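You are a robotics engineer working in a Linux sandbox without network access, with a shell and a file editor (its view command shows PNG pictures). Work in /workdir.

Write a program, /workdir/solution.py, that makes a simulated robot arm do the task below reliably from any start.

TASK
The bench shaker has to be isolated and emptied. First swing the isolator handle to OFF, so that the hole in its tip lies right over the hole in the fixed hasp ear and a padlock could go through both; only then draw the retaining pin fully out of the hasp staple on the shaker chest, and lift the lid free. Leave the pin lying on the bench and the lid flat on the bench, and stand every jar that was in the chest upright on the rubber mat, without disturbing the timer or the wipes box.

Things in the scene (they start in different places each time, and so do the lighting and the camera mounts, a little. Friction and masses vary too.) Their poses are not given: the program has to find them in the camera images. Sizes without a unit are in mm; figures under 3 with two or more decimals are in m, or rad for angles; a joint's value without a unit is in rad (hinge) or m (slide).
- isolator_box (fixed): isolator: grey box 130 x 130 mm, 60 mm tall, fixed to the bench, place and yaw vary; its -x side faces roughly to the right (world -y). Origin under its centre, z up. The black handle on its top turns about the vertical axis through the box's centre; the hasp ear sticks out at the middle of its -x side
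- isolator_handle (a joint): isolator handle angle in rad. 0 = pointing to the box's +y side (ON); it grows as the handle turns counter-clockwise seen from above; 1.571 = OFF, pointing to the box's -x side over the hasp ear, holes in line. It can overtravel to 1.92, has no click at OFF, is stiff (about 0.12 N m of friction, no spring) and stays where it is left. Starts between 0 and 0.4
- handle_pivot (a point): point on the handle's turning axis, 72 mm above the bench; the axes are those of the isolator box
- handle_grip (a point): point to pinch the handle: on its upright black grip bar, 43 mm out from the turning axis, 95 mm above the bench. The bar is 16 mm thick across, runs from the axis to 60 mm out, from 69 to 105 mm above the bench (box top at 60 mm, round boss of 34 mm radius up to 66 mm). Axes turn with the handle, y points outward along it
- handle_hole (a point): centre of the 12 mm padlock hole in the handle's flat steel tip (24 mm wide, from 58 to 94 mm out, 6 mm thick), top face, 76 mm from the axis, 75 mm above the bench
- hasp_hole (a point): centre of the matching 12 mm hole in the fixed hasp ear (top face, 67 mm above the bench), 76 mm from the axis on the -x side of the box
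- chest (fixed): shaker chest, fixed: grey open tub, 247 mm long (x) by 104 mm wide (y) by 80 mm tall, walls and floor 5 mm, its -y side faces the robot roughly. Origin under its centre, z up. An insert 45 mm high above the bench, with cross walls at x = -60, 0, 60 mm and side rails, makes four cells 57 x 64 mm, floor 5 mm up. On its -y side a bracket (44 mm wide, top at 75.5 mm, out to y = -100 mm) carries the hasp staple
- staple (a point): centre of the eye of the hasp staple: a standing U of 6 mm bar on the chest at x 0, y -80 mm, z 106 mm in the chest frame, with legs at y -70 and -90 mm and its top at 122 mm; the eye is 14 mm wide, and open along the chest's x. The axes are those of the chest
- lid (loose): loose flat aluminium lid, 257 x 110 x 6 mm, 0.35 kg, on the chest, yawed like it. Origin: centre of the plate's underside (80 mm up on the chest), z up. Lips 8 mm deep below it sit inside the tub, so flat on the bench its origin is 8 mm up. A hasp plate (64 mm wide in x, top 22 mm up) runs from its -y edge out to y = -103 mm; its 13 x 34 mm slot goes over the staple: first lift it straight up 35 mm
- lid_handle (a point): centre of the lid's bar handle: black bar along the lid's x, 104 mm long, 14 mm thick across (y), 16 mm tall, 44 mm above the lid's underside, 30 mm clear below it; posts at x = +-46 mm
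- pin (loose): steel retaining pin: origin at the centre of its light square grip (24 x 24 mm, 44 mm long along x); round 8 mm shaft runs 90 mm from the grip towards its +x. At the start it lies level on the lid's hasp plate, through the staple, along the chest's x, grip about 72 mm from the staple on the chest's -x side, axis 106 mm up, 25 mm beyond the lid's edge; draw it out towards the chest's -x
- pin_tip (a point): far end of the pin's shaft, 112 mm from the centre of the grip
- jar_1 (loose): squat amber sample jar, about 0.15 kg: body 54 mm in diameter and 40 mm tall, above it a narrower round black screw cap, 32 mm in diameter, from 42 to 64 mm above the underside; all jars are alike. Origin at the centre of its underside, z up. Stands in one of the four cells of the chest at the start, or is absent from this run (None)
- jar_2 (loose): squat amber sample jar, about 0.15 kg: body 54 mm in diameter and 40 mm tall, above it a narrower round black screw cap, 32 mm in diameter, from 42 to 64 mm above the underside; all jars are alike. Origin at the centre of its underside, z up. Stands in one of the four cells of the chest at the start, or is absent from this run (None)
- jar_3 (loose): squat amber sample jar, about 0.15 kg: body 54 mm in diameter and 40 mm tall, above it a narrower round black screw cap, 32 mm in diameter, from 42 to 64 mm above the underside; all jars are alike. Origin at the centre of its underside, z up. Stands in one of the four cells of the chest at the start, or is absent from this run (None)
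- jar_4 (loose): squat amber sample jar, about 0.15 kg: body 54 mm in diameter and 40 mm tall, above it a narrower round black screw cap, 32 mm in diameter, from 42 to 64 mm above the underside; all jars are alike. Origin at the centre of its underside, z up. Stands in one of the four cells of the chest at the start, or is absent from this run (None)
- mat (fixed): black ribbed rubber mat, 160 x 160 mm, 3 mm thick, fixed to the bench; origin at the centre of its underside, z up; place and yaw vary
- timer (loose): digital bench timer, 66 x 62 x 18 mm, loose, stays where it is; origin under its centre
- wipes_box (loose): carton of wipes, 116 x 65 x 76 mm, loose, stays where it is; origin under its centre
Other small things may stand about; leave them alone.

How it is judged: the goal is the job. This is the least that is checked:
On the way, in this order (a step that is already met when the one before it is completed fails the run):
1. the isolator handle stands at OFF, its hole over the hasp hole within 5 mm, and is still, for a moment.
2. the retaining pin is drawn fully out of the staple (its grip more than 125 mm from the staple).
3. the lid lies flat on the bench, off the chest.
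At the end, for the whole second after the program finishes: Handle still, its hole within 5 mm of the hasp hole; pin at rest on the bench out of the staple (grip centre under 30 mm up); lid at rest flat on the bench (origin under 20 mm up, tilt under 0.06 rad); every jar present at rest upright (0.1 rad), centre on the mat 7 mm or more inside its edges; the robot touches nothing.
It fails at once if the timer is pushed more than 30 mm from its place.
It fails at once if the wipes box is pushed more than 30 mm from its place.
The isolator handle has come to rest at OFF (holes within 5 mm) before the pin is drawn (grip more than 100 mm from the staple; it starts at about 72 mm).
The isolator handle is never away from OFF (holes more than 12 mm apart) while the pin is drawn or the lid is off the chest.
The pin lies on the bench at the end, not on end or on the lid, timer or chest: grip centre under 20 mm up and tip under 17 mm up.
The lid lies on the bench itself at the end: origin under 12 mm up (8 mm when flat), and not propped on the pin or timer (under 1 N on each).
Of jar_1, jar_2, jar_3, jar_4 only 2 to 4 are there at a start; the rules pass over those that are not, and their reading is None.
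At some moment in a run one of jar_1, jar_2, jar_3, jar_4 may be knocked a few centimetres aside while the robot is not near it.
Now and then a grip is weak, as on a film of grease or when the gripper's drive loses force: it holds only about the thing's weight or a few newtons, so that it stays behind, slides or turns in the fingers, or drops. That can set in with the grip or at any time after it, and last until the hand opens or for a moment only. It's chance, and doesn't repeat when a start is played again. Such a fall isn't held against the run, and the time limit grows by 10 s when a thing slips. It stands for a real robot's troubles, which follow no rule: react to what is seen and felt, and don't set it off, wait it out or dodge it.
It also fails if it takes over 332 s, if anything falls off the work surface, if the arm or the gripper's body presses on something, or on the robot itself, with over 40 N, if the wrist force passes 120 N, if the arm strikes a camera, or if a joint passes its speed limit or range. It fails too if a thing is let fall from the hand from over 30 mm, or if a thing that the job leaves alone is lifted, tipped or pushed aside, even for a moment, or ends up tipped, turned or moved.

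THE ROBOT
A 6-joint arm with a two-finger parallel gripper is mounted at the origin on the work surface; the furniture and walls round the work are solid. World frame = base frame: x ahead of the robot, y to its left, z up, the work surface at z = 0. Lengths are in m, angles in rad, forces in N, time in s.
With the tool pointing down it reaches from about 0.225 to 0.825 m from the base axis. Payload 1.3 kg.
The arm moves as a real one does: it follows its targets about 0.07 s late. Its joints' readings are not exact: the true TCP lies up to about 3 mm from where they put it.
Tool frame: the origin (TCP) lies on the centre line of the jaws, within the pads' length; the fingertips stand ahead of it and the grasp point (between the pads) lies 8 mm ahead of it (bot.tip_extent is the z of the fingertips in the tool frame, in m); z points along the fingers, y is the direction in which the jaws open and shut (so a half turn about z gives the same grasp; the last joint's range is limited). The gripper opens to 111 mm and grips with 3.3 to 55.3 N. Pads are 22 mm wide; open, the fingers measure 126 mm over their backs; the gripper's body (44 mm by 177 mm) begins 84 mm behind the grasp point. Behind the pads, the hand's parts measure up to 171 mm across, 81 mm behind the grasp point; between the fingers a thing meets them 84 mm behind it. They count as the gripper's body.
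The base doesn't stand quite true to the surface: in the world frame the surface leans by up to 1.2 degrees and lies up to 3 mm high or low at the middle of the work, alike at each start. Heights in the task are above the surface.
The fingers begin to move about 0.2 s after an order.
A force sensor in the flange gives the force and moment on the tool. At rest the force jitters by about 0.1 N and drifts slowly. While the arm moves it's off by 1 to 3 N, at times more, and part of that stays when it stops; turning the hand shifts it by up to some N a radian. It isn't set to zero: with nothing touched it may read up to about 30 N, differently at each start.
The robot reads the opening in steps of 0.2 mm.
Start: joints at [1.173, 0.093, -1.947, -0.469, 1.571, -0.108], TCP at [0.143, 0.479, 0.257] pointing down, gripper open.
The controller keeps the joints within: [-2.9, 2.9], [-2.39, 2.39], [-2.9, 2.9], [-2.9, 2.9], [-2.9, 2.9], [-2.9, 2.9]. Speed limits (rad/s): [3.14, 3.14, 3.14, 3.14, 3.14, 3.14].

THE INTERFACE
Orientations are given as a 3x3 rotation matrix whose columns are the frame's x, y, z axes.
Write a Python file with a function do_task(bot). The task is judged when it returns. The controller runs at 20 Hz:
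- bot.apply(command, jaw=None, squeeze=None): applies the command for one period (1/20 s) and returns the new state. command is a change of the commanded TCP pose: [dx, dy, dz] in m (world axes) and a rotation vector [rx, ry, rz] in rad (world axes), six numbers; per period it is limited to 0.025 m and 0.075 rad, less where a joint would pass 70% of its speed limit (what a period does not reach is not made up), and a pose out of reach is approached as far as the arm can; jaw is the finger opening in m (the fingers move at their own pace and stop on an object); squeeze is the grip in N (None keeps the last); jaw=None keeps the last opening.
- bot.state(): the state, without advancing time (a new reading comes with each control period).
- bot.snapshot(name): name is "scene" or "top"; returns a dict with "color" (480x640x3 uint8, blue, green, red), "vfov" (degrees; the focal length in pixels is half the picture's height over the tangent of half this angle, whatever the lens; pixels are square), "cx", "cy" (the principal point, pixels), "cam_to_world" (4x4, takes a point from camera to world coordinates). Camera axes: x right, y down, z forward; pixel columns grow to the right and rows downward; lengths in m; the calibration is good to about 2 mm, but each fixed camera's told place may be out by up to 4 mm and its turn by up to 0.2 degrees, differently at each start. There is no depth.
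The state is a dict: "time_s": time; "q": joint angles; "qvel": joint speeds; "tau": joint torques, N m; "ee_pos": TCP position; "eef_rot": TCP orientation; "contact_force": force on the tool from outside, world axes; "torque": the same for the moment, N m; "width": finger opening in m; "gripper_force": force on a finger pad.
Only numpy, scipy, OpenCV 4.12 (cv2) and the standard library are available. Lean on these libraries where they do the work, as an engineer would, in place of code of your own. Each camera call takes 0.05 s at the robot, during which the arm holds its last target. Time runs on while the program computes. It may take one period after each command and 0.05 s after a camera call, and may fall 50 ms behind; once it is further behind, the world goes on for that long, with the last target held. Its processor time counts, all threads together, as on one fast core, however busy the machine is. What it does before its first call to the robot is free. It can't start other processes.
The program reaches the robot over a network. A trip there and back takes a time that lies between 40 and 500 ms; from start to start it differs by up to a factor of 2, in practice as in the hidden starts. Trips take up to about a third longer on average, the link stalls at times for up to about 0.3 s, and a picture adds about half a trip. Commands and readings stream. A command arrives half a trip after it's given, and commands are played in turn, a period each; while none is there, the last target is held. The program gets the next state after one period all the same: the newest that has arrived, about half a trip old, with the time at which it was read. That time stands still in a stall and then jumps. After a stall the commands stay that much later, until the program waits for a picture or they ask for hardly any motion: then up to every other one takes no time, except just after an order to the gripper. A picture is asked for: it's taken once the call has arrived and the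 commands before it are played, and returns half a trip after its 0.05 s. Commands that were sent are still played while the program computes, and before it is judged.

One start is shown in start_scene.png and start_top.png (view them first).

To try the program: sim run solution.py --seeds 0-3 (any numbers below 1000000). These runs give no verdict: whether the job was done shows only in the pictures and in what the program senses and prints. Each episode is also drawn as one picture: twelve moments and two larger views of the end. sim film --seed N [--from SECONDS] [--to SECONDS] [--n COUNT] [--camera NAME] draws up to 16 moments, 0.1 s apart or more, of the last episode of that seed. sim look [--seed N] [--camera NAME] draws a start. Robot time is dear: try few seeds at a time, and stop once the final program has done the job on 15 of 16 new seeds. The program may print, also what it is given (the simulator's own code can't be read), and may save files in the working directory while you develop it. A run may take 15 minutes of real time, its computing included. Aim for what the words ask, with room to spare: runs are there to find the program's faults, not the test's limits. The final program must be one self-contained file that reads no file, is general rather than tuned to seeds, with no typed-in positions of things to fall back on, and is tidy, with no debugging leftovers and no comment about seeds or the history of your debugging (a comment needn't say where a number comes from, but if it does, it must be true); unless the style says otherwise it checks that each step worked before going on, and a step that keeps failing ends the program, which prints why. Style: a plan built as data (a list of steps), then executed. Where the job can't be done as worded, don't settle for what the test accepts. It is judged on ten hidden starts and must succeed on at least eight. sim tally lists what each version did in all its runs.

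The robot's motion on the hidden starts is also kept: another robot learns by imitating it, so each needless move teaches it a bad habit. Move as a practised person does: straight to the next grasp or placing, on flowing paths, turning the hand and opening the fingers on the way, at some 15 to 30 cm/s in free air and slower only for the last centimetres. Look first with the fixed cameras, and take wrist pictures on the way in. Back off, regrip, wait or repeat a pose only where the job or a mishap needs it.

View /workdir/start_scene.png

View /workdir/start_top.png

```bash
cd /workdir; ls -la; sim --help; nproc; python3 -c "import sys,numpy,scipy;print(sys.version,numpy.__version__,scipy.__version__)"
```

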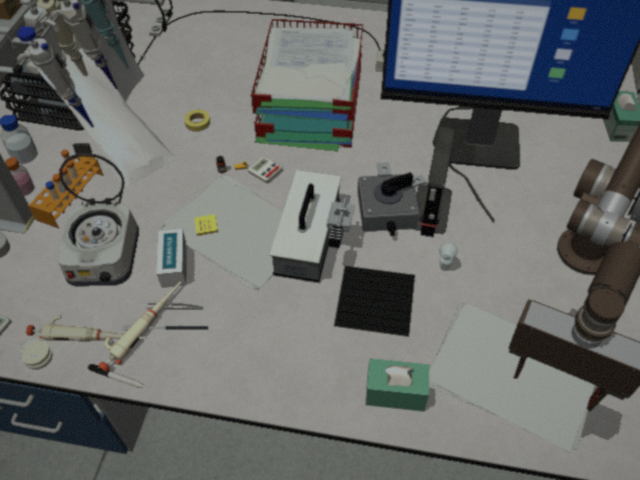

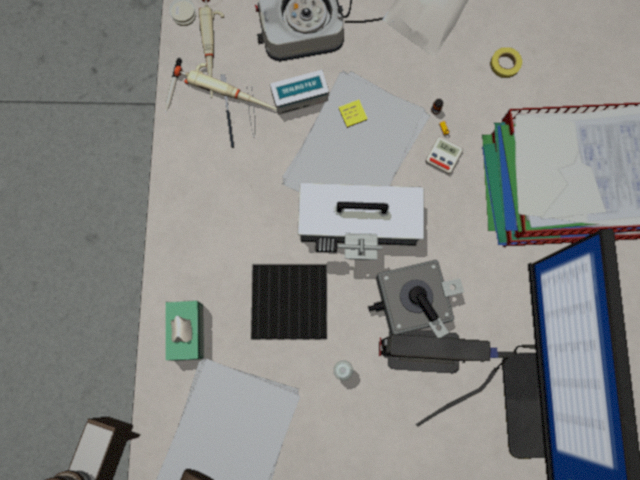

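```text
total 932
drwxr-xr-x  3 agent agent   4096 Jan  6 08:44 .
drwxr-xr-x 23 root  root    4096 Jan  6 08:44 ..
drwxr-xr-x  2 agent agent   4096 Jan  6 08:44 pics
-rw-r--r--  1 agent agent 474907 Jan  1  1970 start_scene.png
-rw-r--r--  1 agent agent 465820 Jan  1  1970 start_top.png
usage: sim [-h] {run,look,film,tally} ...

positional arguments:
  {run,look,film,tally}

options:
  -h, --help            show this help message and exit
4
3.13.15 (main, Aug  5 2026, 12:25:43) [GCC 15.3.0] 2.3.5 1.16.1
```

```bash
cd /workdir; for c in run look film tally; do sim $c --help; done; ls pics; sim tally; sim look --seed 1; sim look --seed 2 --camera top
```

```text
usage: sim run [-h] [--seeds SEEDS] [--film] program

positional arguments:
  program

options:
  -h, --help     show this help message and exit
  --seeds SEEDS
  --film
usage: sim look [-h] [--seed SEED] [--camera CAMERA]

options:
  -h, --help       show this help message and exit
  --seed SEED
  --camera CAMERA
usage: sim film [-h] [--seed SEED] [--from START] [--to STOP] [--n N]
                [--camera CAMERA]

options:
  -h, --help       show this help message and exit
  --seed SEED
  --from START
  --to STOP
  --n N
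  --camera CAMERA
usage: sim tally [-h] [program]

positional arguments:
  program

options:
  -h, --help  show this help message and exit
no runs yet
picture: /workdir/pics/look_1.png
picture: /workdir/pics/look_2.png
```

View /workdir/pics/look_1.png

View /workdir/pics/look_2.png

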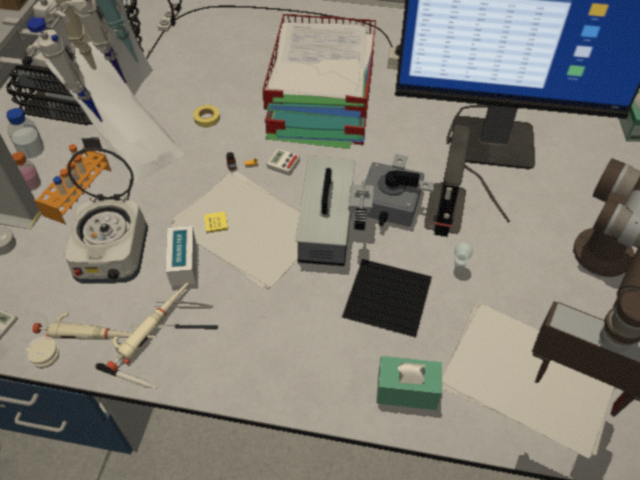

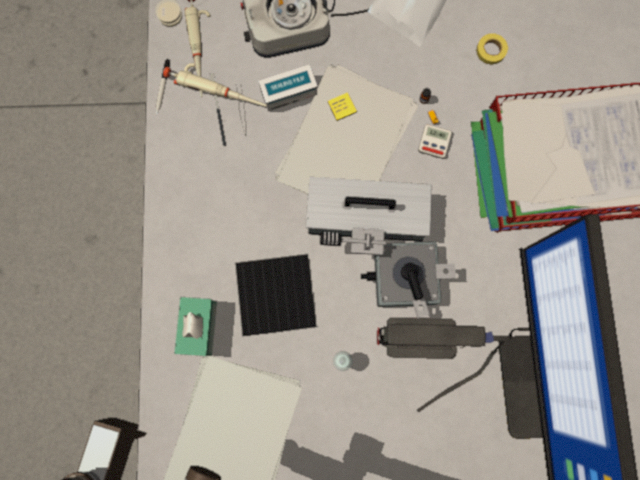

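```bash
cd /workdir; mkdir -p data; cat > grab.py <<'E'
import numpy as np, pickle, time, os
def do_task(bot):
    s=bot.state()
    d={'state':s,'tip':bot.tip_extent}
    for n in ('top','scene'):
        d[n]=[bot.snapshot(n) for _ in range(2)]
    name='data/g_%d.pkl'%(time.time()*1000)
    pickle.dump(d,open(name,'wb'))
    print(name, bot.state()['time_s'])
    print(s, bot.tip_extent,[a for a in dir(bot) if a[0]!='_'])
    for n in ('top','scene'): print({k:v for k,v in d[n][0].items() if k!='color'})
E
time sim run grab.py --seeds 0-3; ls data
```

```text
seed 0: ran (2.43 s)
  peaks (forces smoothed over 0.04 s; joint_speed as a share of its limit): {'wrist_N': 1.82, 'joint_speed': 0.02}
  printed:
    data/g_1799225691555.pkl 1.0333
    {'time_s': 0.0, 'q': array([ 1.16907078,  0.10400266, -1.95382946, -0.45944742,  1.56599283,
           -0.10761672]), 'qvel': array([ 0.00236817, -0.03978088,  0.05088262, -0.06307622, -0.01947341,
           -0.00064648]), 'tau': array([ 9.58647981e-02, -1.07380698e+01,  8.00382566e+00, -1.84698600e+00,
           -5.29746933e-03,  1.19714764e-02]), 'ee_pos': array([0.14432648, 0.47454974, 0.24741949]), 'eef_rot': array([[ 0.2897347 ,  0.95708583, -0.00636469],
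           [ 0.95669906, -0.28979895, -0.02726668],
           [-0.02794103,  0.00181101, -0.99960793]]), 'contact_force': array([  6.86044965,  12.98331229, -21.73413153]), 'torque': array([ 0.34633067, -0.41625382, -0.13876985]), 'gripper_force': 0.0, 'width': 0.111078} 0.019 ['PlanningError', 'apply', 'snapshot', 'state', 'tip_extent']
    {'vfov': 40.40117767742396, 'cx': 317.9900287662144, 'cy': 228.85524837526532, 'cam_to_world': array([[-0.00319571, -0.97776626,  0.20967339,  0.32448204],
           [-0.99986223,  0.00653953,  0.0152564 ,  0.13350323],
           [-0.01628836, -0.20959574, -0.97765245,  1.38462934],
           [ 0.        ,  0.        ,  0.        ,  1.        ]])}
    {'vfov': 40.42215762303435, 'cx': 322.8453248582729, 'cy': 241.34362509426822, 'cam_to_world': array([[-0.99024227, -0.0928115 ,  0.10395324,  0.42509296],
           [-0.13674841,  0.79080229, -0.59660004,  0.94346377],
           [-0.02683512, -0.60499402, -0.79577768,  1.18617836],
           [ 0.        ,  0.        ,  0.        ,  1.        ]])}
seed 1: ran (2.18 s)
  peaks (forces smoothed over 0.04 s; joint_speed as a share of its limit): {'wrist_N': 1.82, 'joint_speed': 0.02}
  printed:
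    data/g_1799225690784.pkl 0.8167
    {'time_s': 0.0, 'q': array([ 1.16907741,  0.10400873, -1.95383871, -0.45945402,  1.5659947 ,
           -0.10759918]), 'qvel': array([ 0.00147124, -0.03914861,  0.05107392, -0.06259039, -0.01697754,
            0.00048524]), 'tau': array([  0.10234428, -10.77725117,   8.0186141 ,  -1.84254866,
             0.02772055,   0.02784444]), 'ee_pos': array([0.14432229, 0.47454922, 0.24741333]), 'eef_rot': array([[ 0.28974505,  0.95708267, -0.00636965],
           [ 0.95669568, -0.28980942, -0.02727401],
           [-0.02794947,  0.0018087 , -0.9996077 ]]), 'contact_force': array([  1.87749225, -12.5217302 ,  -5.60833471]), 'torque': array([-0.14069363,  0.04486853, -0.13906292]), 'gripper_force': 0.0, 'width': 0.111078} 0.019 ['PlanningError', 'apply', 'snapshot', 'state', 'tip_extent']
    {'vfov': 40.40117767742396, 'cx': 317.9900287662144, 'cy': 228.85524837526532, 'cam_to_world': array([[-0.0190586 , -0.9824643 ,  0.18547418,  0.32676246],
           [-0.99973525,  0.02111828,  0.0091355 ,  0.12210954],
           [-0.0128922 , -0.18525097, -0.98260667,  1.38155825],
           [ 0.        ,  0.        ,  0.        ,  1.        ]])}
    {'vfov': 40.42215762303435, 'cx': 322.8453248582729, 'cy': 241.34362509426822, 'cam_to_world': array([[-0.98192469, -0.14148085,  0.12572615,  0.44034936],
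           [-0.18859591,  0.78746277, -0.58679977,  0.96118064],
           [-0.01598373, -0.59990462, -0.79991185,  1.19122867],
           [ 0.        ,  0.        ,  0.        ,  1.        ]])}
seed 2: ran (2.51 s)
  peaks (forces smoothed over 0.04 s; joint_speed as a share of its limit): {'wrist_N': 1.82, 'joint_speed': 0.02}
  printed:
    data/g_1799225691587.pkl 1.1083
    {'time_s': 0.0, 'q': array([ 1.16908633,  0.10400896, -1.95383444, -0.45944804,  1.56598749,
           -0.10759386]), 'qvel': array([ 0.0013095 , -0.03995841,  0.05300631, -0.06206843, -0.01760601,
           -0.00160019]), 'tau': array([ 9.59721376e-02, -1.08035893e+01,  8.00265799e+00, -1.84758165e+00,
           -2.58624718e-03, -2.15036033e-02]), 'ee_pos': array([0.14431954, 0.47455023, 0.24741423]), 'eef_rot': array([[ 0.28974158,  0.95708376, -0.00636352],
           [ 0.95669666, -0.28980576, -0.02727868],
           [-0.02795217,  0.00181581, -0.99960761]]), 'contact_force': array([ -0.51474826,  -4.6528692 , -18.69006224]), 'torque': array([ 0.1448065 ,  0.26180805, -0.06838506]), 'gripper_force': 0.0, 'width': 0.111078} 0.019 ['PlanningError', 'apply', 'snapshot', 'state', 'tip_extent']
    {'vfov': 40.40117767742396, 'cx': 317.9900287662144, 'cy': 228.85524837526532, 'cam_to_world': array([[-0.02844498, -0.97859333,  0.20382829,  0.31100903],
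           [-0.9992668 ,  0.03306596,  0.0193006 ,  0.11508069],
           [-0.02562721, -0.20312984, -0.97881638,  1.40791413],
           [ 0.        ,  0.        ,  0.        ,  1.        ]])}
    {'vfov': 40.42215762303435, 'cx': 322.8453248582729, 'cy': 241.34362509426822, 'cam_to_world': array([[-0.98335984, -0.13831954,  0.11777574,  0.4209607 ],
           [-0.18132569,  0.78710707, -0.58956209,  0.94136911],
           [-0.01115416, -0.60110745, -0.79909037,  1.19667675],
           [ 0.        ,  0.        ,  0.        ,  1.        ]])}
seed 3: ran (2.29 s)
  peaks (forces smoothed over 0.04 s; joint_speed as a share of its limit): {'wrist_N': 1.82, 'joint_speed': 0.02}
  printed:
    data/g_1799225691056.pkl 0.925
    {'time_s': 0.0, 'q': array([ 1.1690799 ,  0.10400777, -1.95384107, -0.45944879,  1.56600363,
           -0.10760268]), 'qvel': array([ 0.0010959 , -0.0387292 ,  0.05232345, -0.06181025, -0.01864815,
           -0.0012956 ]), 'tau': array([ 7.09639595e-02, -1.08478401e+01,  7.99592653e+00, -1.81405975e+00,
            1.15135862e-02, -4.26525681e-03]), 'ee_pos': array([0.14431864, 0.47454846, 0.24741193]), 'eef_rot': array([[ 0.28973926,  0.95708435, -0.00638038],
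           [ 0.95669727, -0.28980392, -0.02727663],
           [-0.0279551 ,  0.00179902, -0.99960756]]), 'contact_force': array([6.17208508, 0.08283887, 0.7866712 ]), 'torque': array([ 0.00229587, -0.08248127, -0.0391903 ]), 'gripper_force': 0.0, 'width': 0.111078} 0.019 ['PlanningError', 'apply', 'snapshot', 'state', 'tip_extent']
    {'vfov': 40.40117767742396, 'cx': 317.9900287662144, 'cy': 228.85524837526532, 'cam_to_world': array([[-0.01222371, -0.98123238,  0.19244117,  0.32653915],
           [-0.99964383,  0.01655783,  0.02092961,  0.11460981],
           [-0.02372322, -0.19211679, -0.98108529,  1.4034033 ],
           [ 0.        ,  0.        ,  0.        ,  1.        ]])}
    {'vfov': 40.42215762303435, 'cx': 322.8453248582729, 'cy': 241.34362509426822, 'cam_to_world': array([[-9.81752626e-01, -1.51730914e-01,  1.14627708e-01,
             4.29819149e-01],
           [-1.90161541e-01,  7.85265522e-01, -5.89233950e-01,
             9.52519435e-01],
           [-6.08181294e-04, -6.00279759e-01, -7.99789873e-01,
             1.20108171e+00],
           [ 0.00000000e+00,  0.00000000e+00,  0.00000000e+00,
             1.00000000e+00]])}
4 run
g_1799225690784.pkl
g_1799225691056.pkl
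g_1799225691555.pkl
g_1799225691587.pkl

real	0m6.409s
user	0m0.033s
sys	0m0.004s
```

```bash
cd /workdir; mv data/g_1799225691555.pkl data/s0.pkl; mv data/g_1799225690784.pkl data/s1.pkl; mv data/g_1799225691587.pkl data/s2.pkl; mv data/g_1799225691056.pkl data/s3.pkl
sed -i '/print(s, bot/d;/for n in (.top.,.scene.): print/d' grab.py
sim run grab.py --seeds 4-15 > o.txt; python3 - <<'E'
import re,os
t=open('o.txt').read()
for s,f in re.findall(r'seed (\d+):.*?(data/g_\d+.pkl)',t,re.S): os.rename(f,f'data/s{s}.pkl')
E
ls data; cat > viz.py <<'E'
import numpy as np,cv2,pickle
def load(s): return pickle.load(open(f'data/s{s}.pkl','rb'))
def proj(c,P):
    T=c['cam_to_world'];f=240/np.tan(np.radians(c['vfov'])/2)
    p=(np.asarray(P)-T[:3,3])@T[:3,:3]
    return np.stack([c['cx']+f*p[...,0]/p[...,2],c['cy']+f*p[...,1]/p[...,2]],-1)
E
python3 - <<'E'
from viz import *
d=load(0)
a=cv2.resize(d['top'][0]['color'][160:370,230:490],None,fx=5,fy=5,interpolation=cv2.INTER_CUBIC)
b=cv2.resize(d['scene'][0]['color'][140:350,240:500],None,fx=5,fy=5,interpolation=cv2.INTER_CUBIC)
cv2.imwrite('a.png',a);cv2.imwrite('b.png',b)
print(np.std(d['top'][0]['color'].astype(float)-d['top'][1]['color']))
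ims=[]
for s in range(16):
    c=load(s)['top'][0]
    X,Y=np.meshgrid(np.arange(1.05,0.1,-0.002),np.arange(0.5,-0.4,-0.002),indexing='ij')
    uv=proj(c,np.stack([X,Y,0*X],-1)).astype(np.float32)
    ims.append(cv2.remap(c['color'],uv[...,0],uv[...,1],cv2.INTER_LINEAR))
cv2.imwrite('c.png',np.vstack([np.hstack(ims[i*4:i*4+4]) for i in range(4)]))
E
```

View /workdir/a.png

View /workdir/b.png

View /workdir/c.png

```text
s0.pkl
s1.pkl
s10.pkl
s11.pkl
s12.pkl
s13.pkl
s14.pkl
s15.pkl
s2.pkl
s3.pkl
s4.pkl
s5.pkl
s6.pkl
s7.pkl
s8.pkl
s9.pkl
2.692720646953596
```

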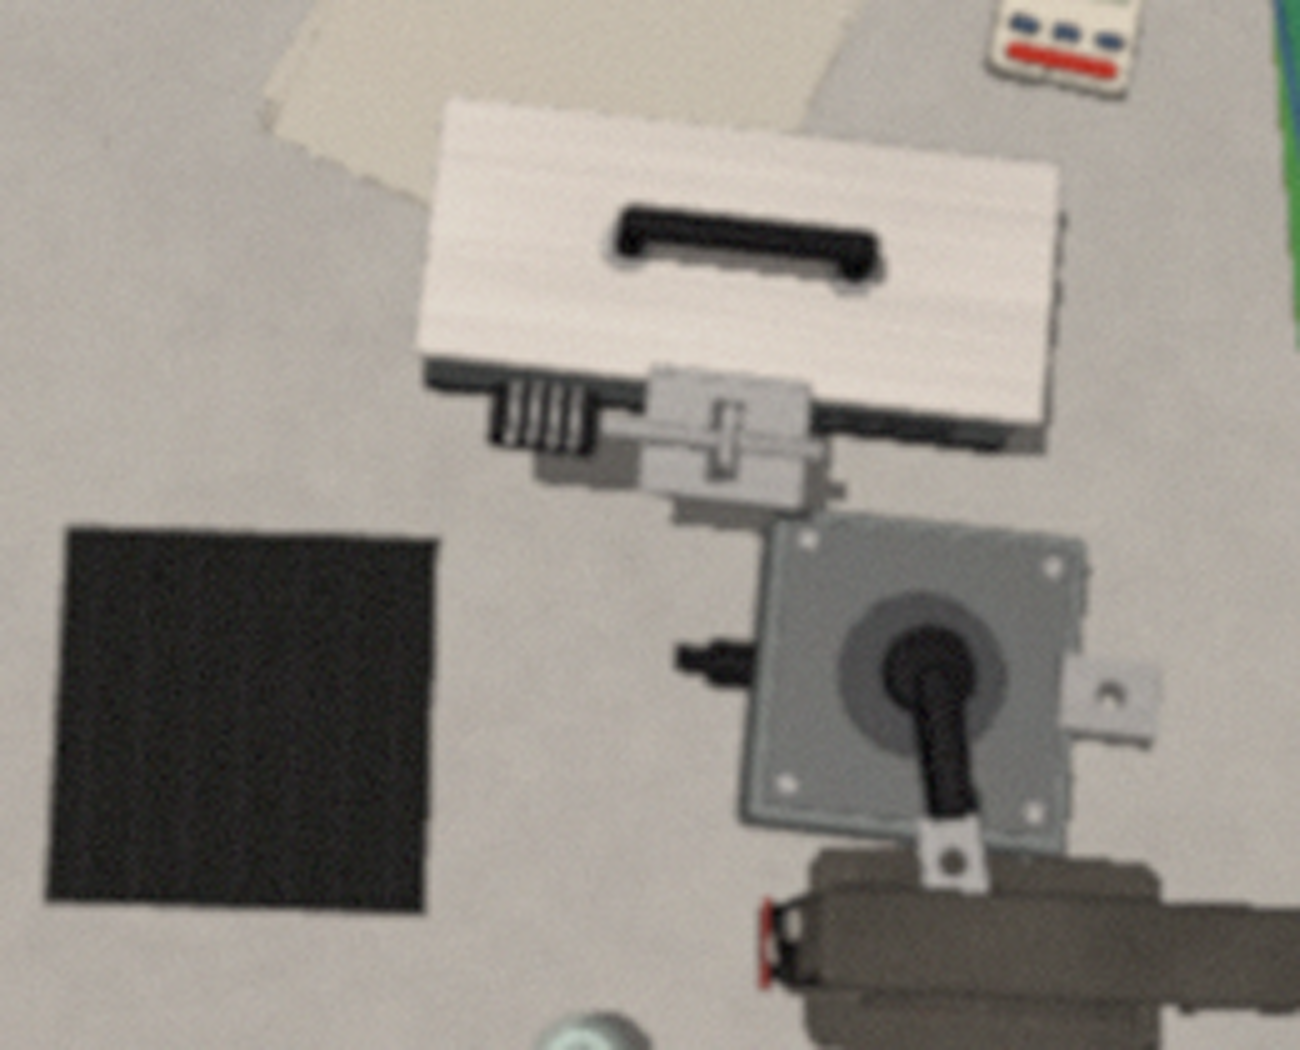

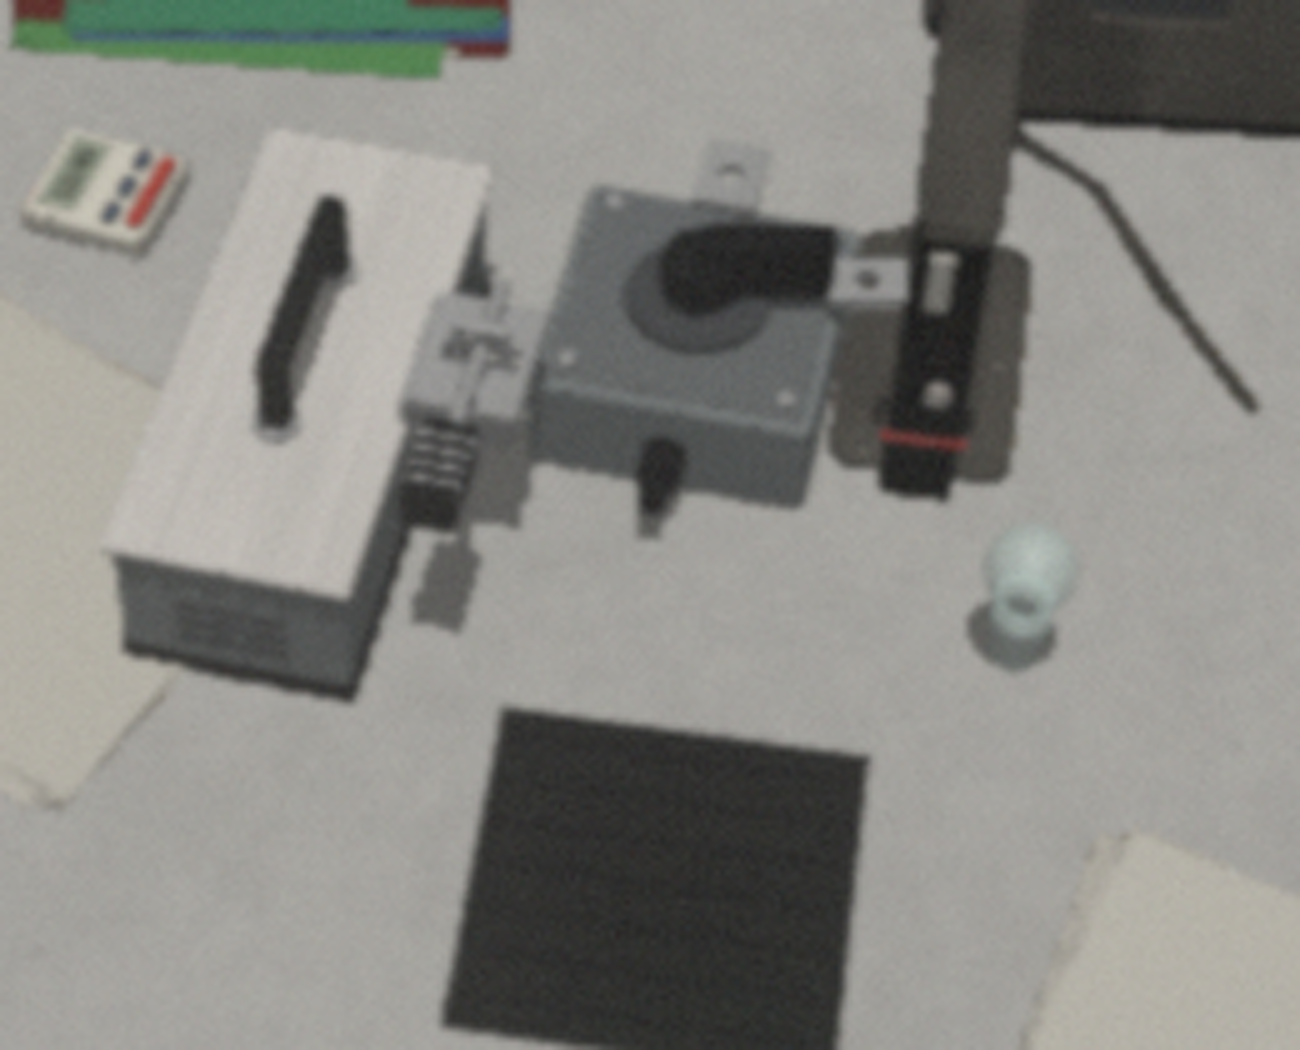

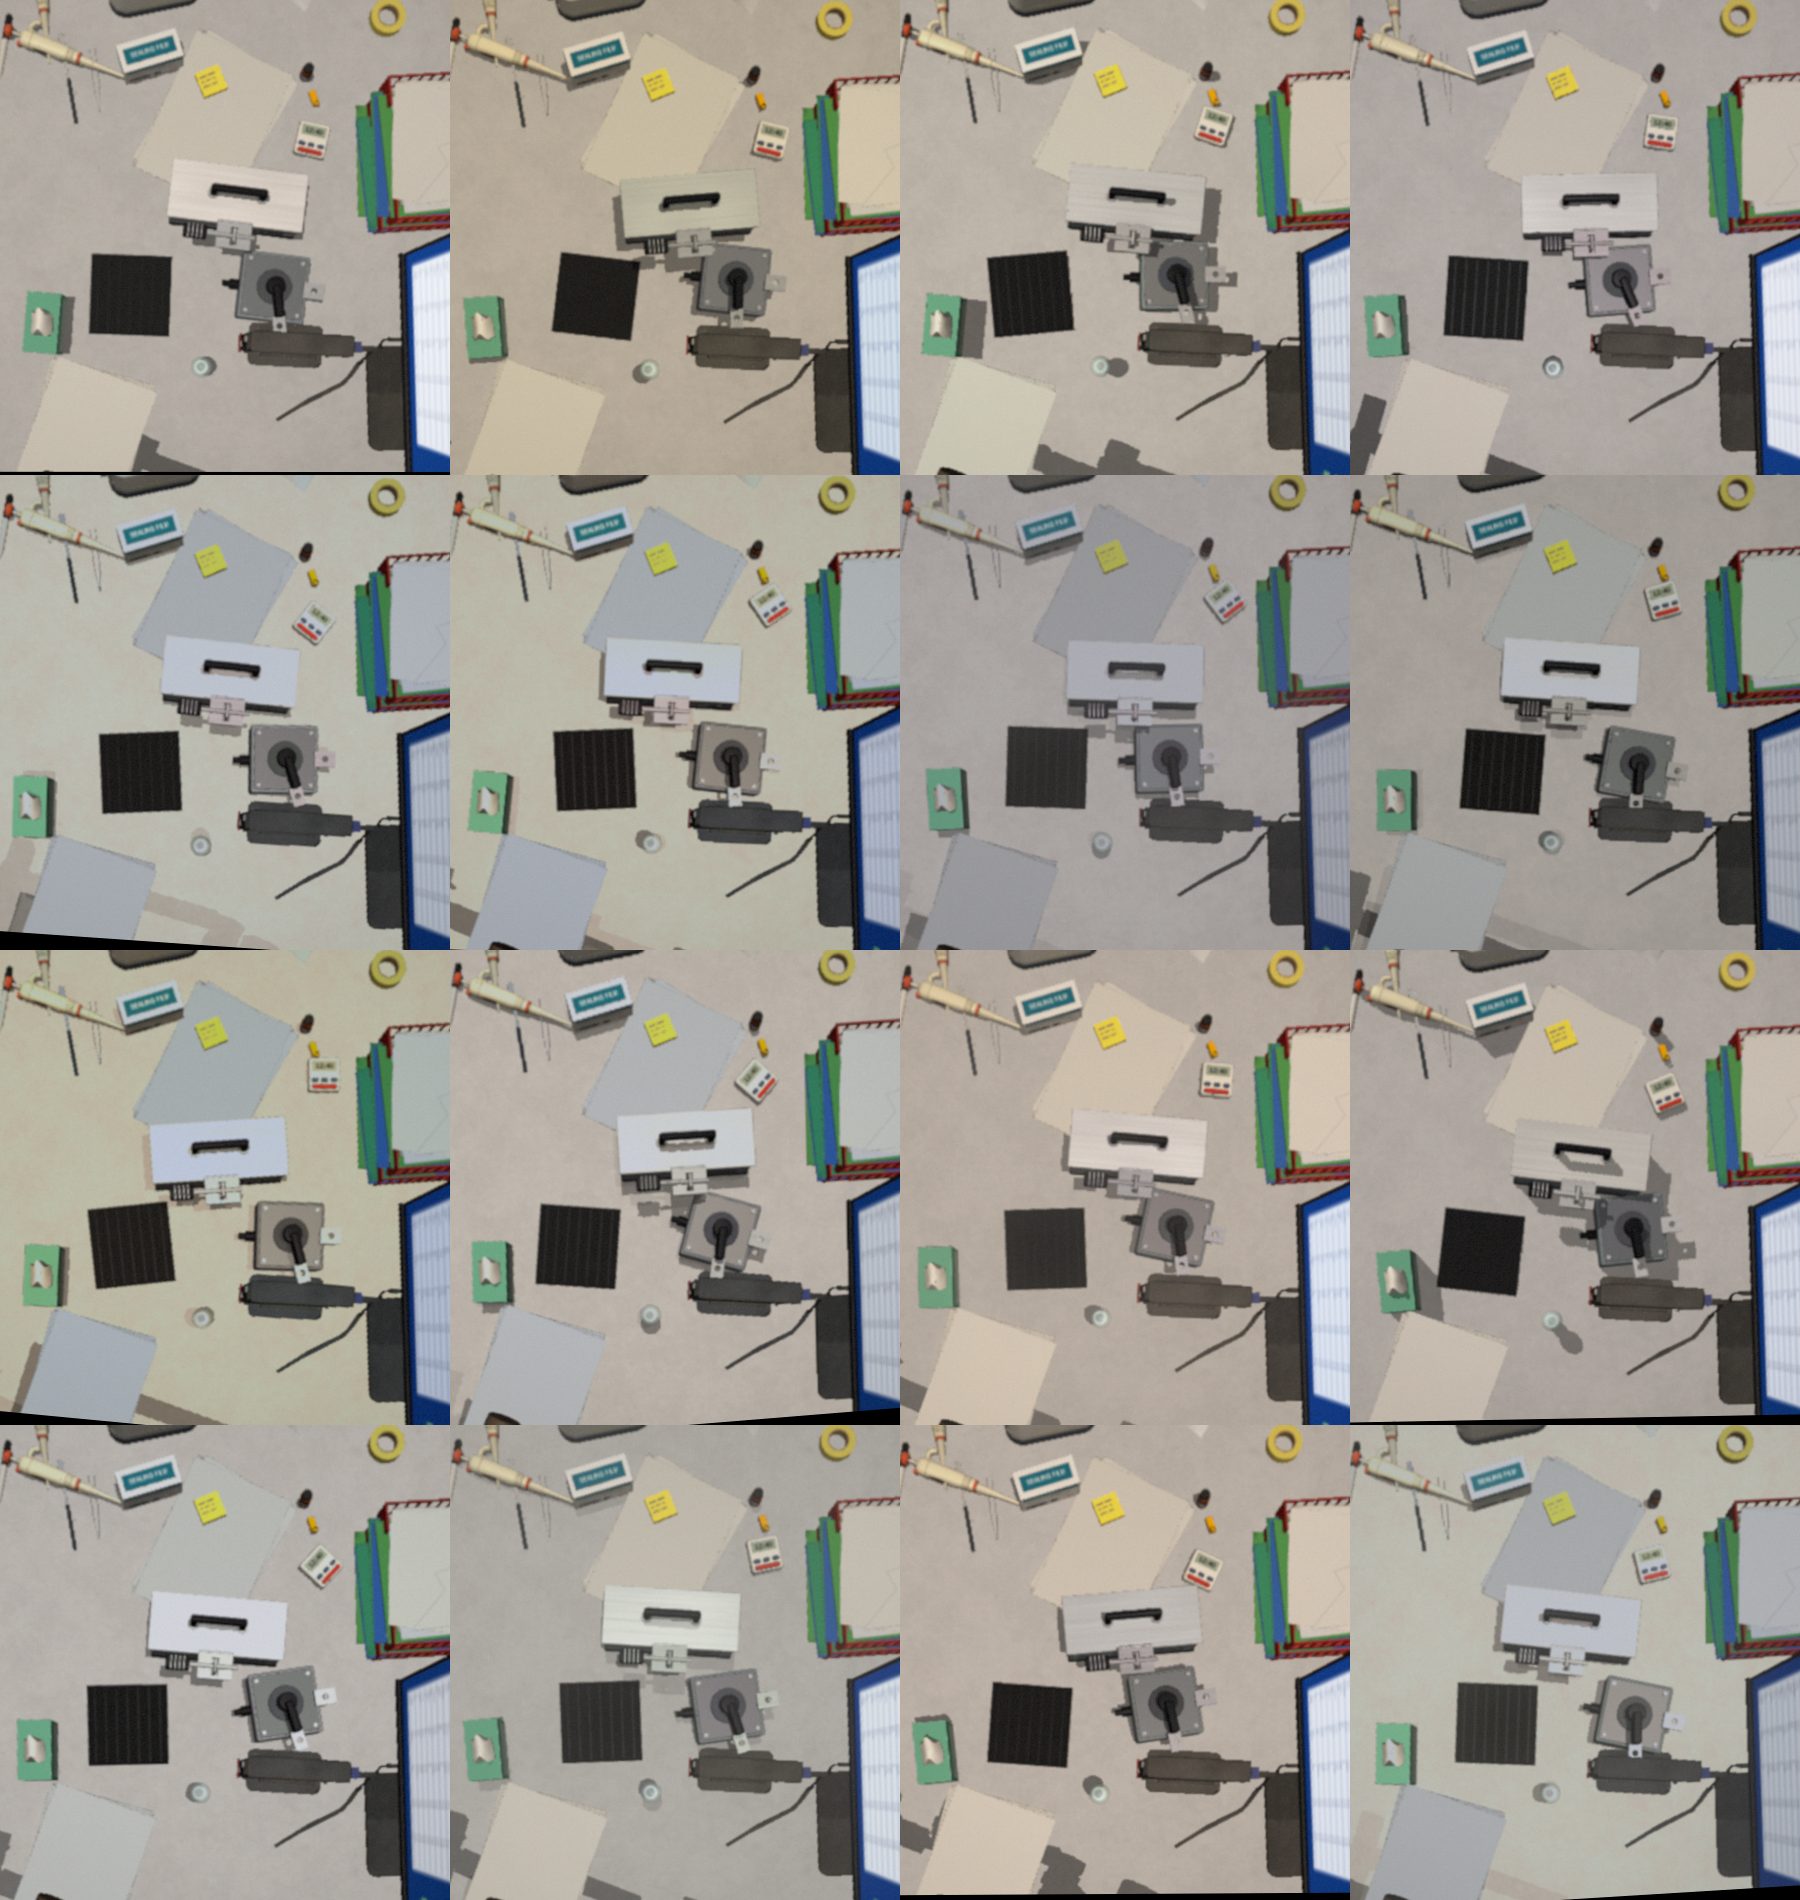

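```bash
cd /workdir; python3 - <<'E'
from viz import *
def rect(c,z,x0,x1,y0,y1,r):
    X,Y=np.meshgrid(np.arange(x1,x0,-r),np.arange(y1,y0,-r),indexing='ij')
    uv=proj(c,np.stack([X,Y,0*X+z],-1)).astype(np.float32)
    return cv2.remap(c['color'],uv[...,0],uv[...,1],cv2.INTER_CUBIC)
rows=[]
for cam in ('top','scene'):
  for ss in ((1,2,6,11),):
    rows.append(np.hstack([rect(load(s)[cam][0],0.067,0.36,0.74,-0.2,0.18,0.0008) for s in ss]))
cv2.imwrite('c.png',np.vstack(rows))
d=load(3)
a=cv2.resize(d['top'][0]['color'][220:480,300:640],None,fx=3,fy=3,interpolation=cv2.INTER_CUBIC)
b=cv2.resize(d['scene'][0]['color'][40:300,300:640],None,fx=3,fy=3,interpolation=cv2.INTER_CUBIC)
cv2.imwrite('a.png',np.hstack([a,b]))
E
```

View /workdir/c.png

View /workdir/a.png

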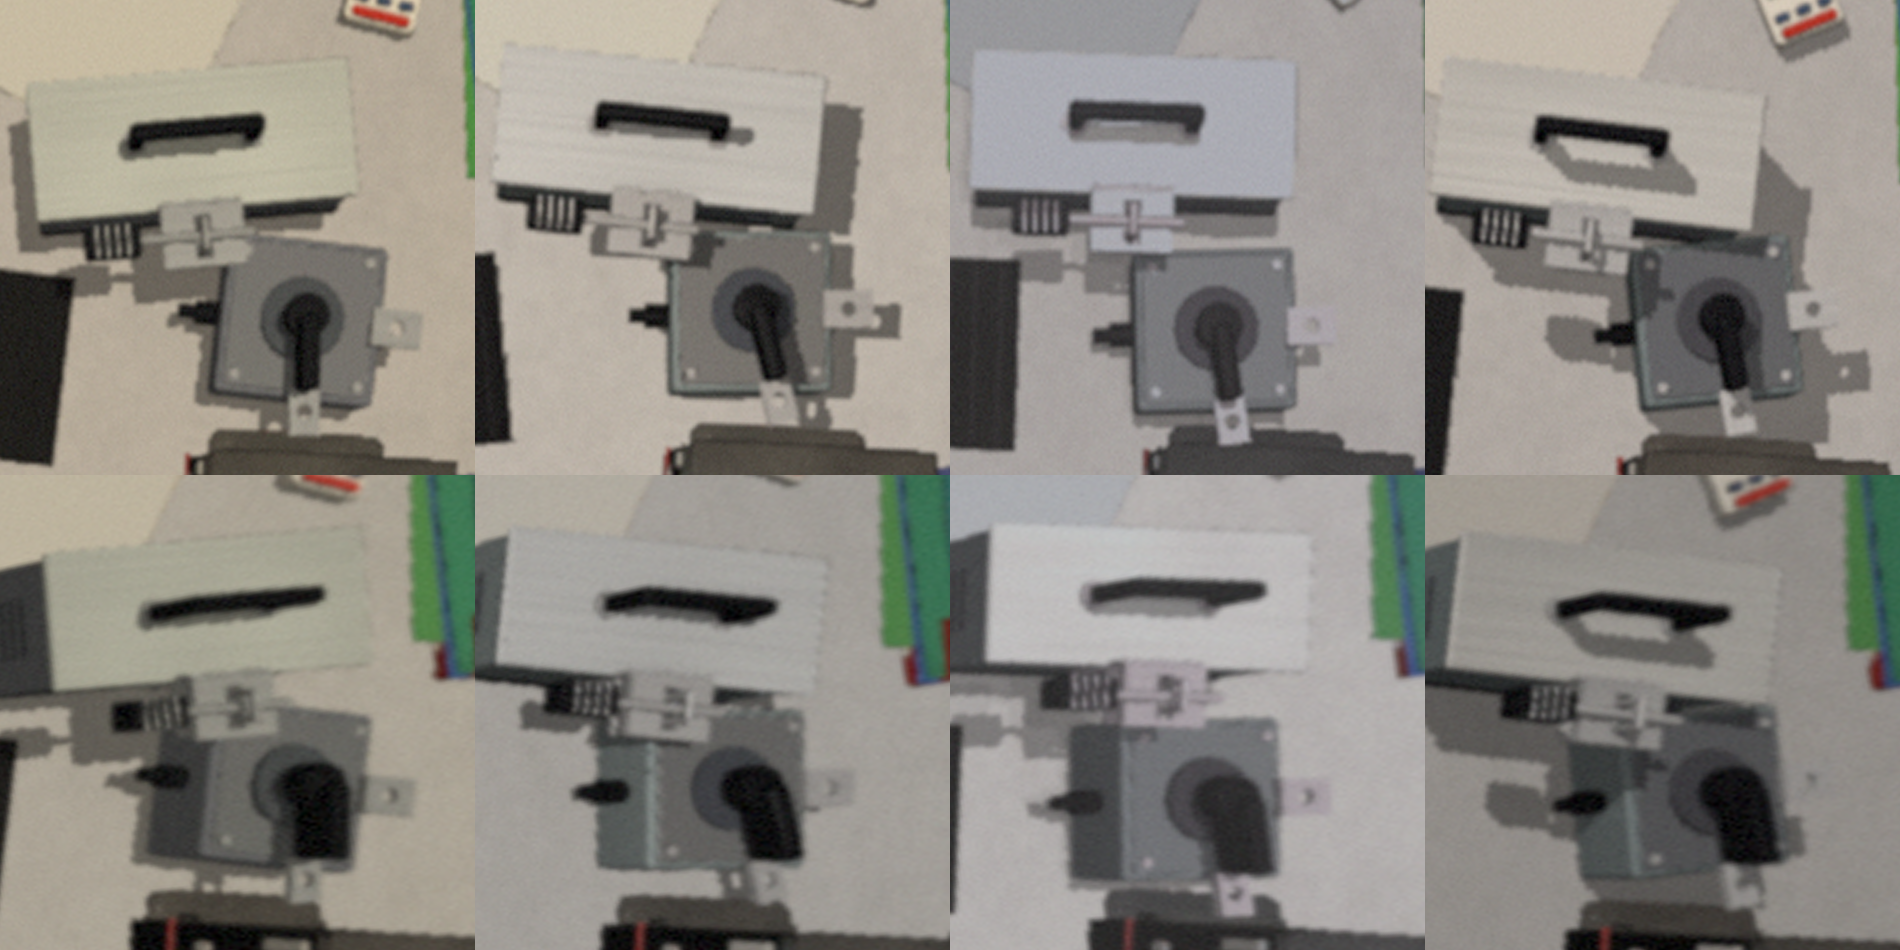

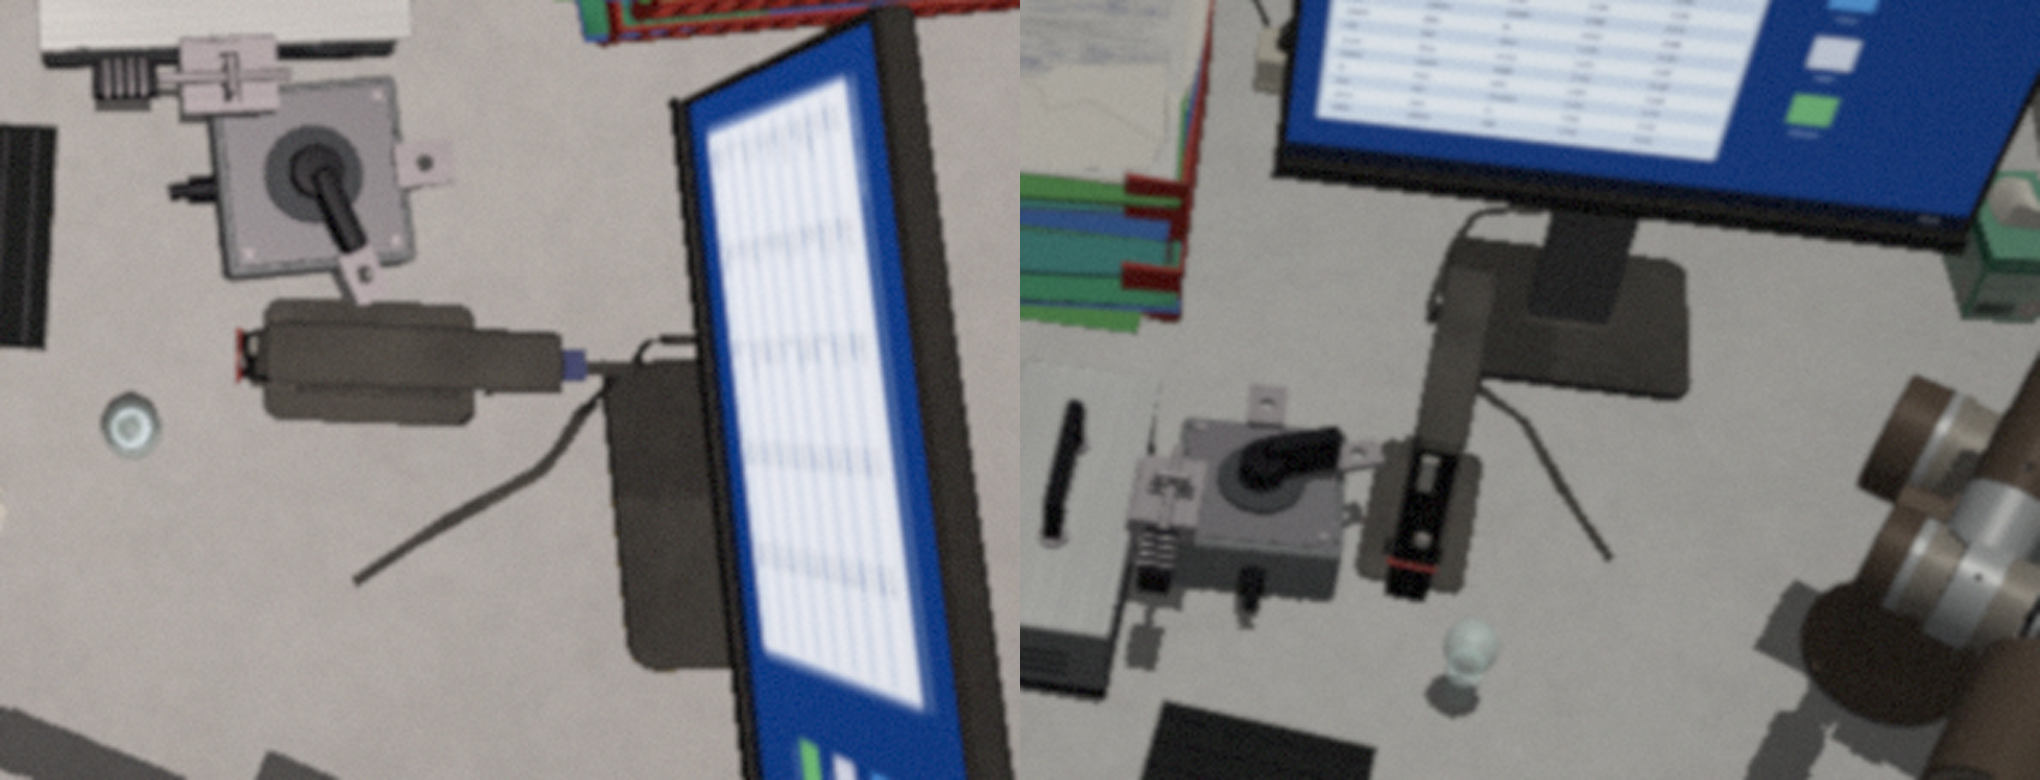

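```bash
cd /workdir; cat >> viz.py <<'E'
def ray(c,uv):
    T=c['cam_to_world'];f=240/np.tan(np.radians(c['vfov'])/2)
    d=T[:3,:3]@np.array([(uv[0]-c['cx'])/f,(uv[1]-c['cy'])/f,1]);return T[:3,3],d/np.linalg.norm(d)
def tri(d,a,b):
    o1,d1=ray(d['top'][0],a);o2,d2=ray(d['scene'][0],b)
    s=np.linalg.lstsq(np.c_[d1,-d2],o2-o1,rcond=None)[0]
    p,q=o1+s[0]*d1,o2+s[1]*d2
    return ((p+q)/2).round(3),np.linalg.norm(p-q).round(4)
E
python3 - <<'E'
from viz import *
d=load(3)
T=lambda x,y:(x/3+300,y/3+220);S=lambda x,y:((x-1020)/3+300,y/3+40)
for n,a,b in [('far',(560,362),(1472,270)),('front',(265,350),(1442,452)),('red',(238,355),(1413,566)),('flask',(128,425),(1472,640)),('mon',(675,102),(1275,175)),('ear',(425,162),(1270,402))]:
    print(n,tri(d,T(*a),S(*b)))
E
```

```text
far (array([ 0.353, -0.169,  0.173]), np.float64(0.0013))
front (array([0.361, 0.012, 0.167]), np.float64(0.002))
red (array([0.363, 0.021, 0.046]), np.float64(0.0014))
flask (array([0.317, 0.097, 0.067]), np.float64(0.0007))
mon (array([ 0.514, -0.252,  0.169]), np.float64(0.0003))
ear (array([ 0.491, -0.11 ,  0.061]), np.float64(0.0004))
```

```bash
cd /workdir; cat > probe.py <<'E'
import numpy as np, pickle
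from scipy.spatial.transform import Rotation as Rot
def down(yaw):
    c,s=np.cos(yaw),np.sin(yaw); return np.array([[c,s,0],[s,-c,0],[0,0,-1.]])
def do_task(bot):
    log=[];pics=[]
    for i in range(10): s=bot.apply(np.zeros(6),jaw=0.0,squeeze=20); log.append((np.zeros(3),s,'init'))
    print(s['ee_pos'],s['q'])
    C={'p':s['ee_pos'].copy(),'R':s['eef_rot'].copy()}
    def step(p,R,tag=''):
        s=bot.apply(np.r_[p-C['p'],Rot.from_matrix(R@C['R'].T).as_rotvec()]);C['p']=p.copy();C['R']=R
        log.append((p.copy(),s,tag));return s
    def move(p,yaw,v=0.2):
        p=np.array(p,float);p0=C['p'].copy();R0=C['R'];w=Rot.from_matrix(down(yaw)@R0.T).as_rotvec()
        n=int(max(np.linalg.norm(p-p0)/v,np.linalg.norm(w)/0.8,0.25)*1.5*20)
        for k in range(1,n+1):
            u=k/n;u=u*u*(3-2*u);step(p0+u*(p-p0),Rot.from_rotvec(u*w).as_matrix()@R0,'move')
    def hold(n,tag='hold'):
        for i in range(n): s=step(C['p'],C['R'],tag)
        return s
    def touch(x,y,z0,yaw,name,zsafe):
        move([x,y,zsafe],yaw);move([x,y,z0],yaw)
        s=hold(10);f0=s['contact_force'];print(name,'err',(s['ee_pos']-C['p']).round(4))
        for i in range(120):
            s=step(C['p']-[0,0,0.0005],C['R'],'touch'+name)
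            if s['contact_force'][2]-f0[2]>3:break
        zc=s['ee_pos'][2]
        s=hold(8,'touch'+name)
        print(name,x,y,'tip z',round(zc-0.019,4),round(s['ee_pos'][2]-0.019,4),'cmd',round(C['p'][2]-0.019,4),'F',(s['contact_force']-f0).round(1))
        move([x,y,zsafe],yaw)
    h=np.pi/2
    move([0.3,0.3,0.25],h)
    touch(0.3,0.23,0.036,h,'a',0.15)
    touch(0.66,0.36,0.036,h,'b',0.15)
    pics.append((bot.state(),bot.snapshot('top'),bot.snapshot('scene')))
    move([0.66,0.36,0.2],h)
    touch(0.77,0.1,0.036,h,'c',0.2)
    touch(0.62,-0.16,0.036,h,'d',0.22)
    move([0.5,0.,0.24],h)
    pics.append((bot.state(),bot.snapshot('top'),bot.snapshot('scene')))
    for y in (0.0,-0.04,-0.08,-0.13): touch(0.362,y,0.212,h,'s',0.225)
    move([0.46,0.24,0.2],h);hold(5)
    pics.append((bot.state(),bot.snapshot('top'),bot.snapshot('scene')))
    pickle.dump((log,pics),open('data/probe.pkl','wb'))
E
sim run probe.py --seeds 3
```

```text
seed 3: ran (64.42 s)
  peaks (forces smoothed over 0.04 s; joint_speed as a share of its limit): {'wrist_N': 24.76, 'joint_speed': 0.34}
  printed:
    [0.14426768 0.47431171 0.24698981] [ 1.16912325  0.10434655 -1.954244   -0.45896352  1.56567637 -0.10760837]
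    a err [-0.001   0.005   0.0111]
    a 0.3 0.23 tip z -0.0012 -0.0014 cmd -0.0145 F [-7.8 -6.7 22.3]
    b err [-0.0011  0.0052  0.0107]
    b 0.66 0.36 tip z 0.0036 0.0034 cmd -0.012 F [-8.7 -4.1 12.2]
    c err [-0.0011  0.0055  0.0109]
    c 0.77 0.1 tip z 0.0041 0.0041 cmd -0.0105 F [-7.2  0.   8.9]
    d err [-0.0012  0.0049  0.0111]
    d 0.62 -0.16 tip z -0.0056 -0.0057 cmd -0.019 F [-8.1  2.9 11.2]
    s err [-0.0016  0.0048  0.0106]
    s 0.362 0.0 tip z 0.1768 0.1767 cmd 0.1635 F [-8.   1.7 11.2]
    s err [-0.0013  0.0036  0.0109]
    s 0.362 -0.04 tip z 0.1761 0.1759 cmd 0.163 F [-14.3   1.6  17.2]
    s err [-0.0013  0.0043  0.0109]
    s 0.362 -0.08 tip z 0.1753 0.1752 cmd 0.1615 F [-14.8   4.   18.6]
    s err [-0.0015  0.0037  0.011 ]
    s 0.362 -0.13 tip z 0.1744 0.1744 cmd 0.161 F [-4.6  2.4 10. ]
seed 3 drawn, picture: /workdir/pics/film_17_3.png
1 run
```

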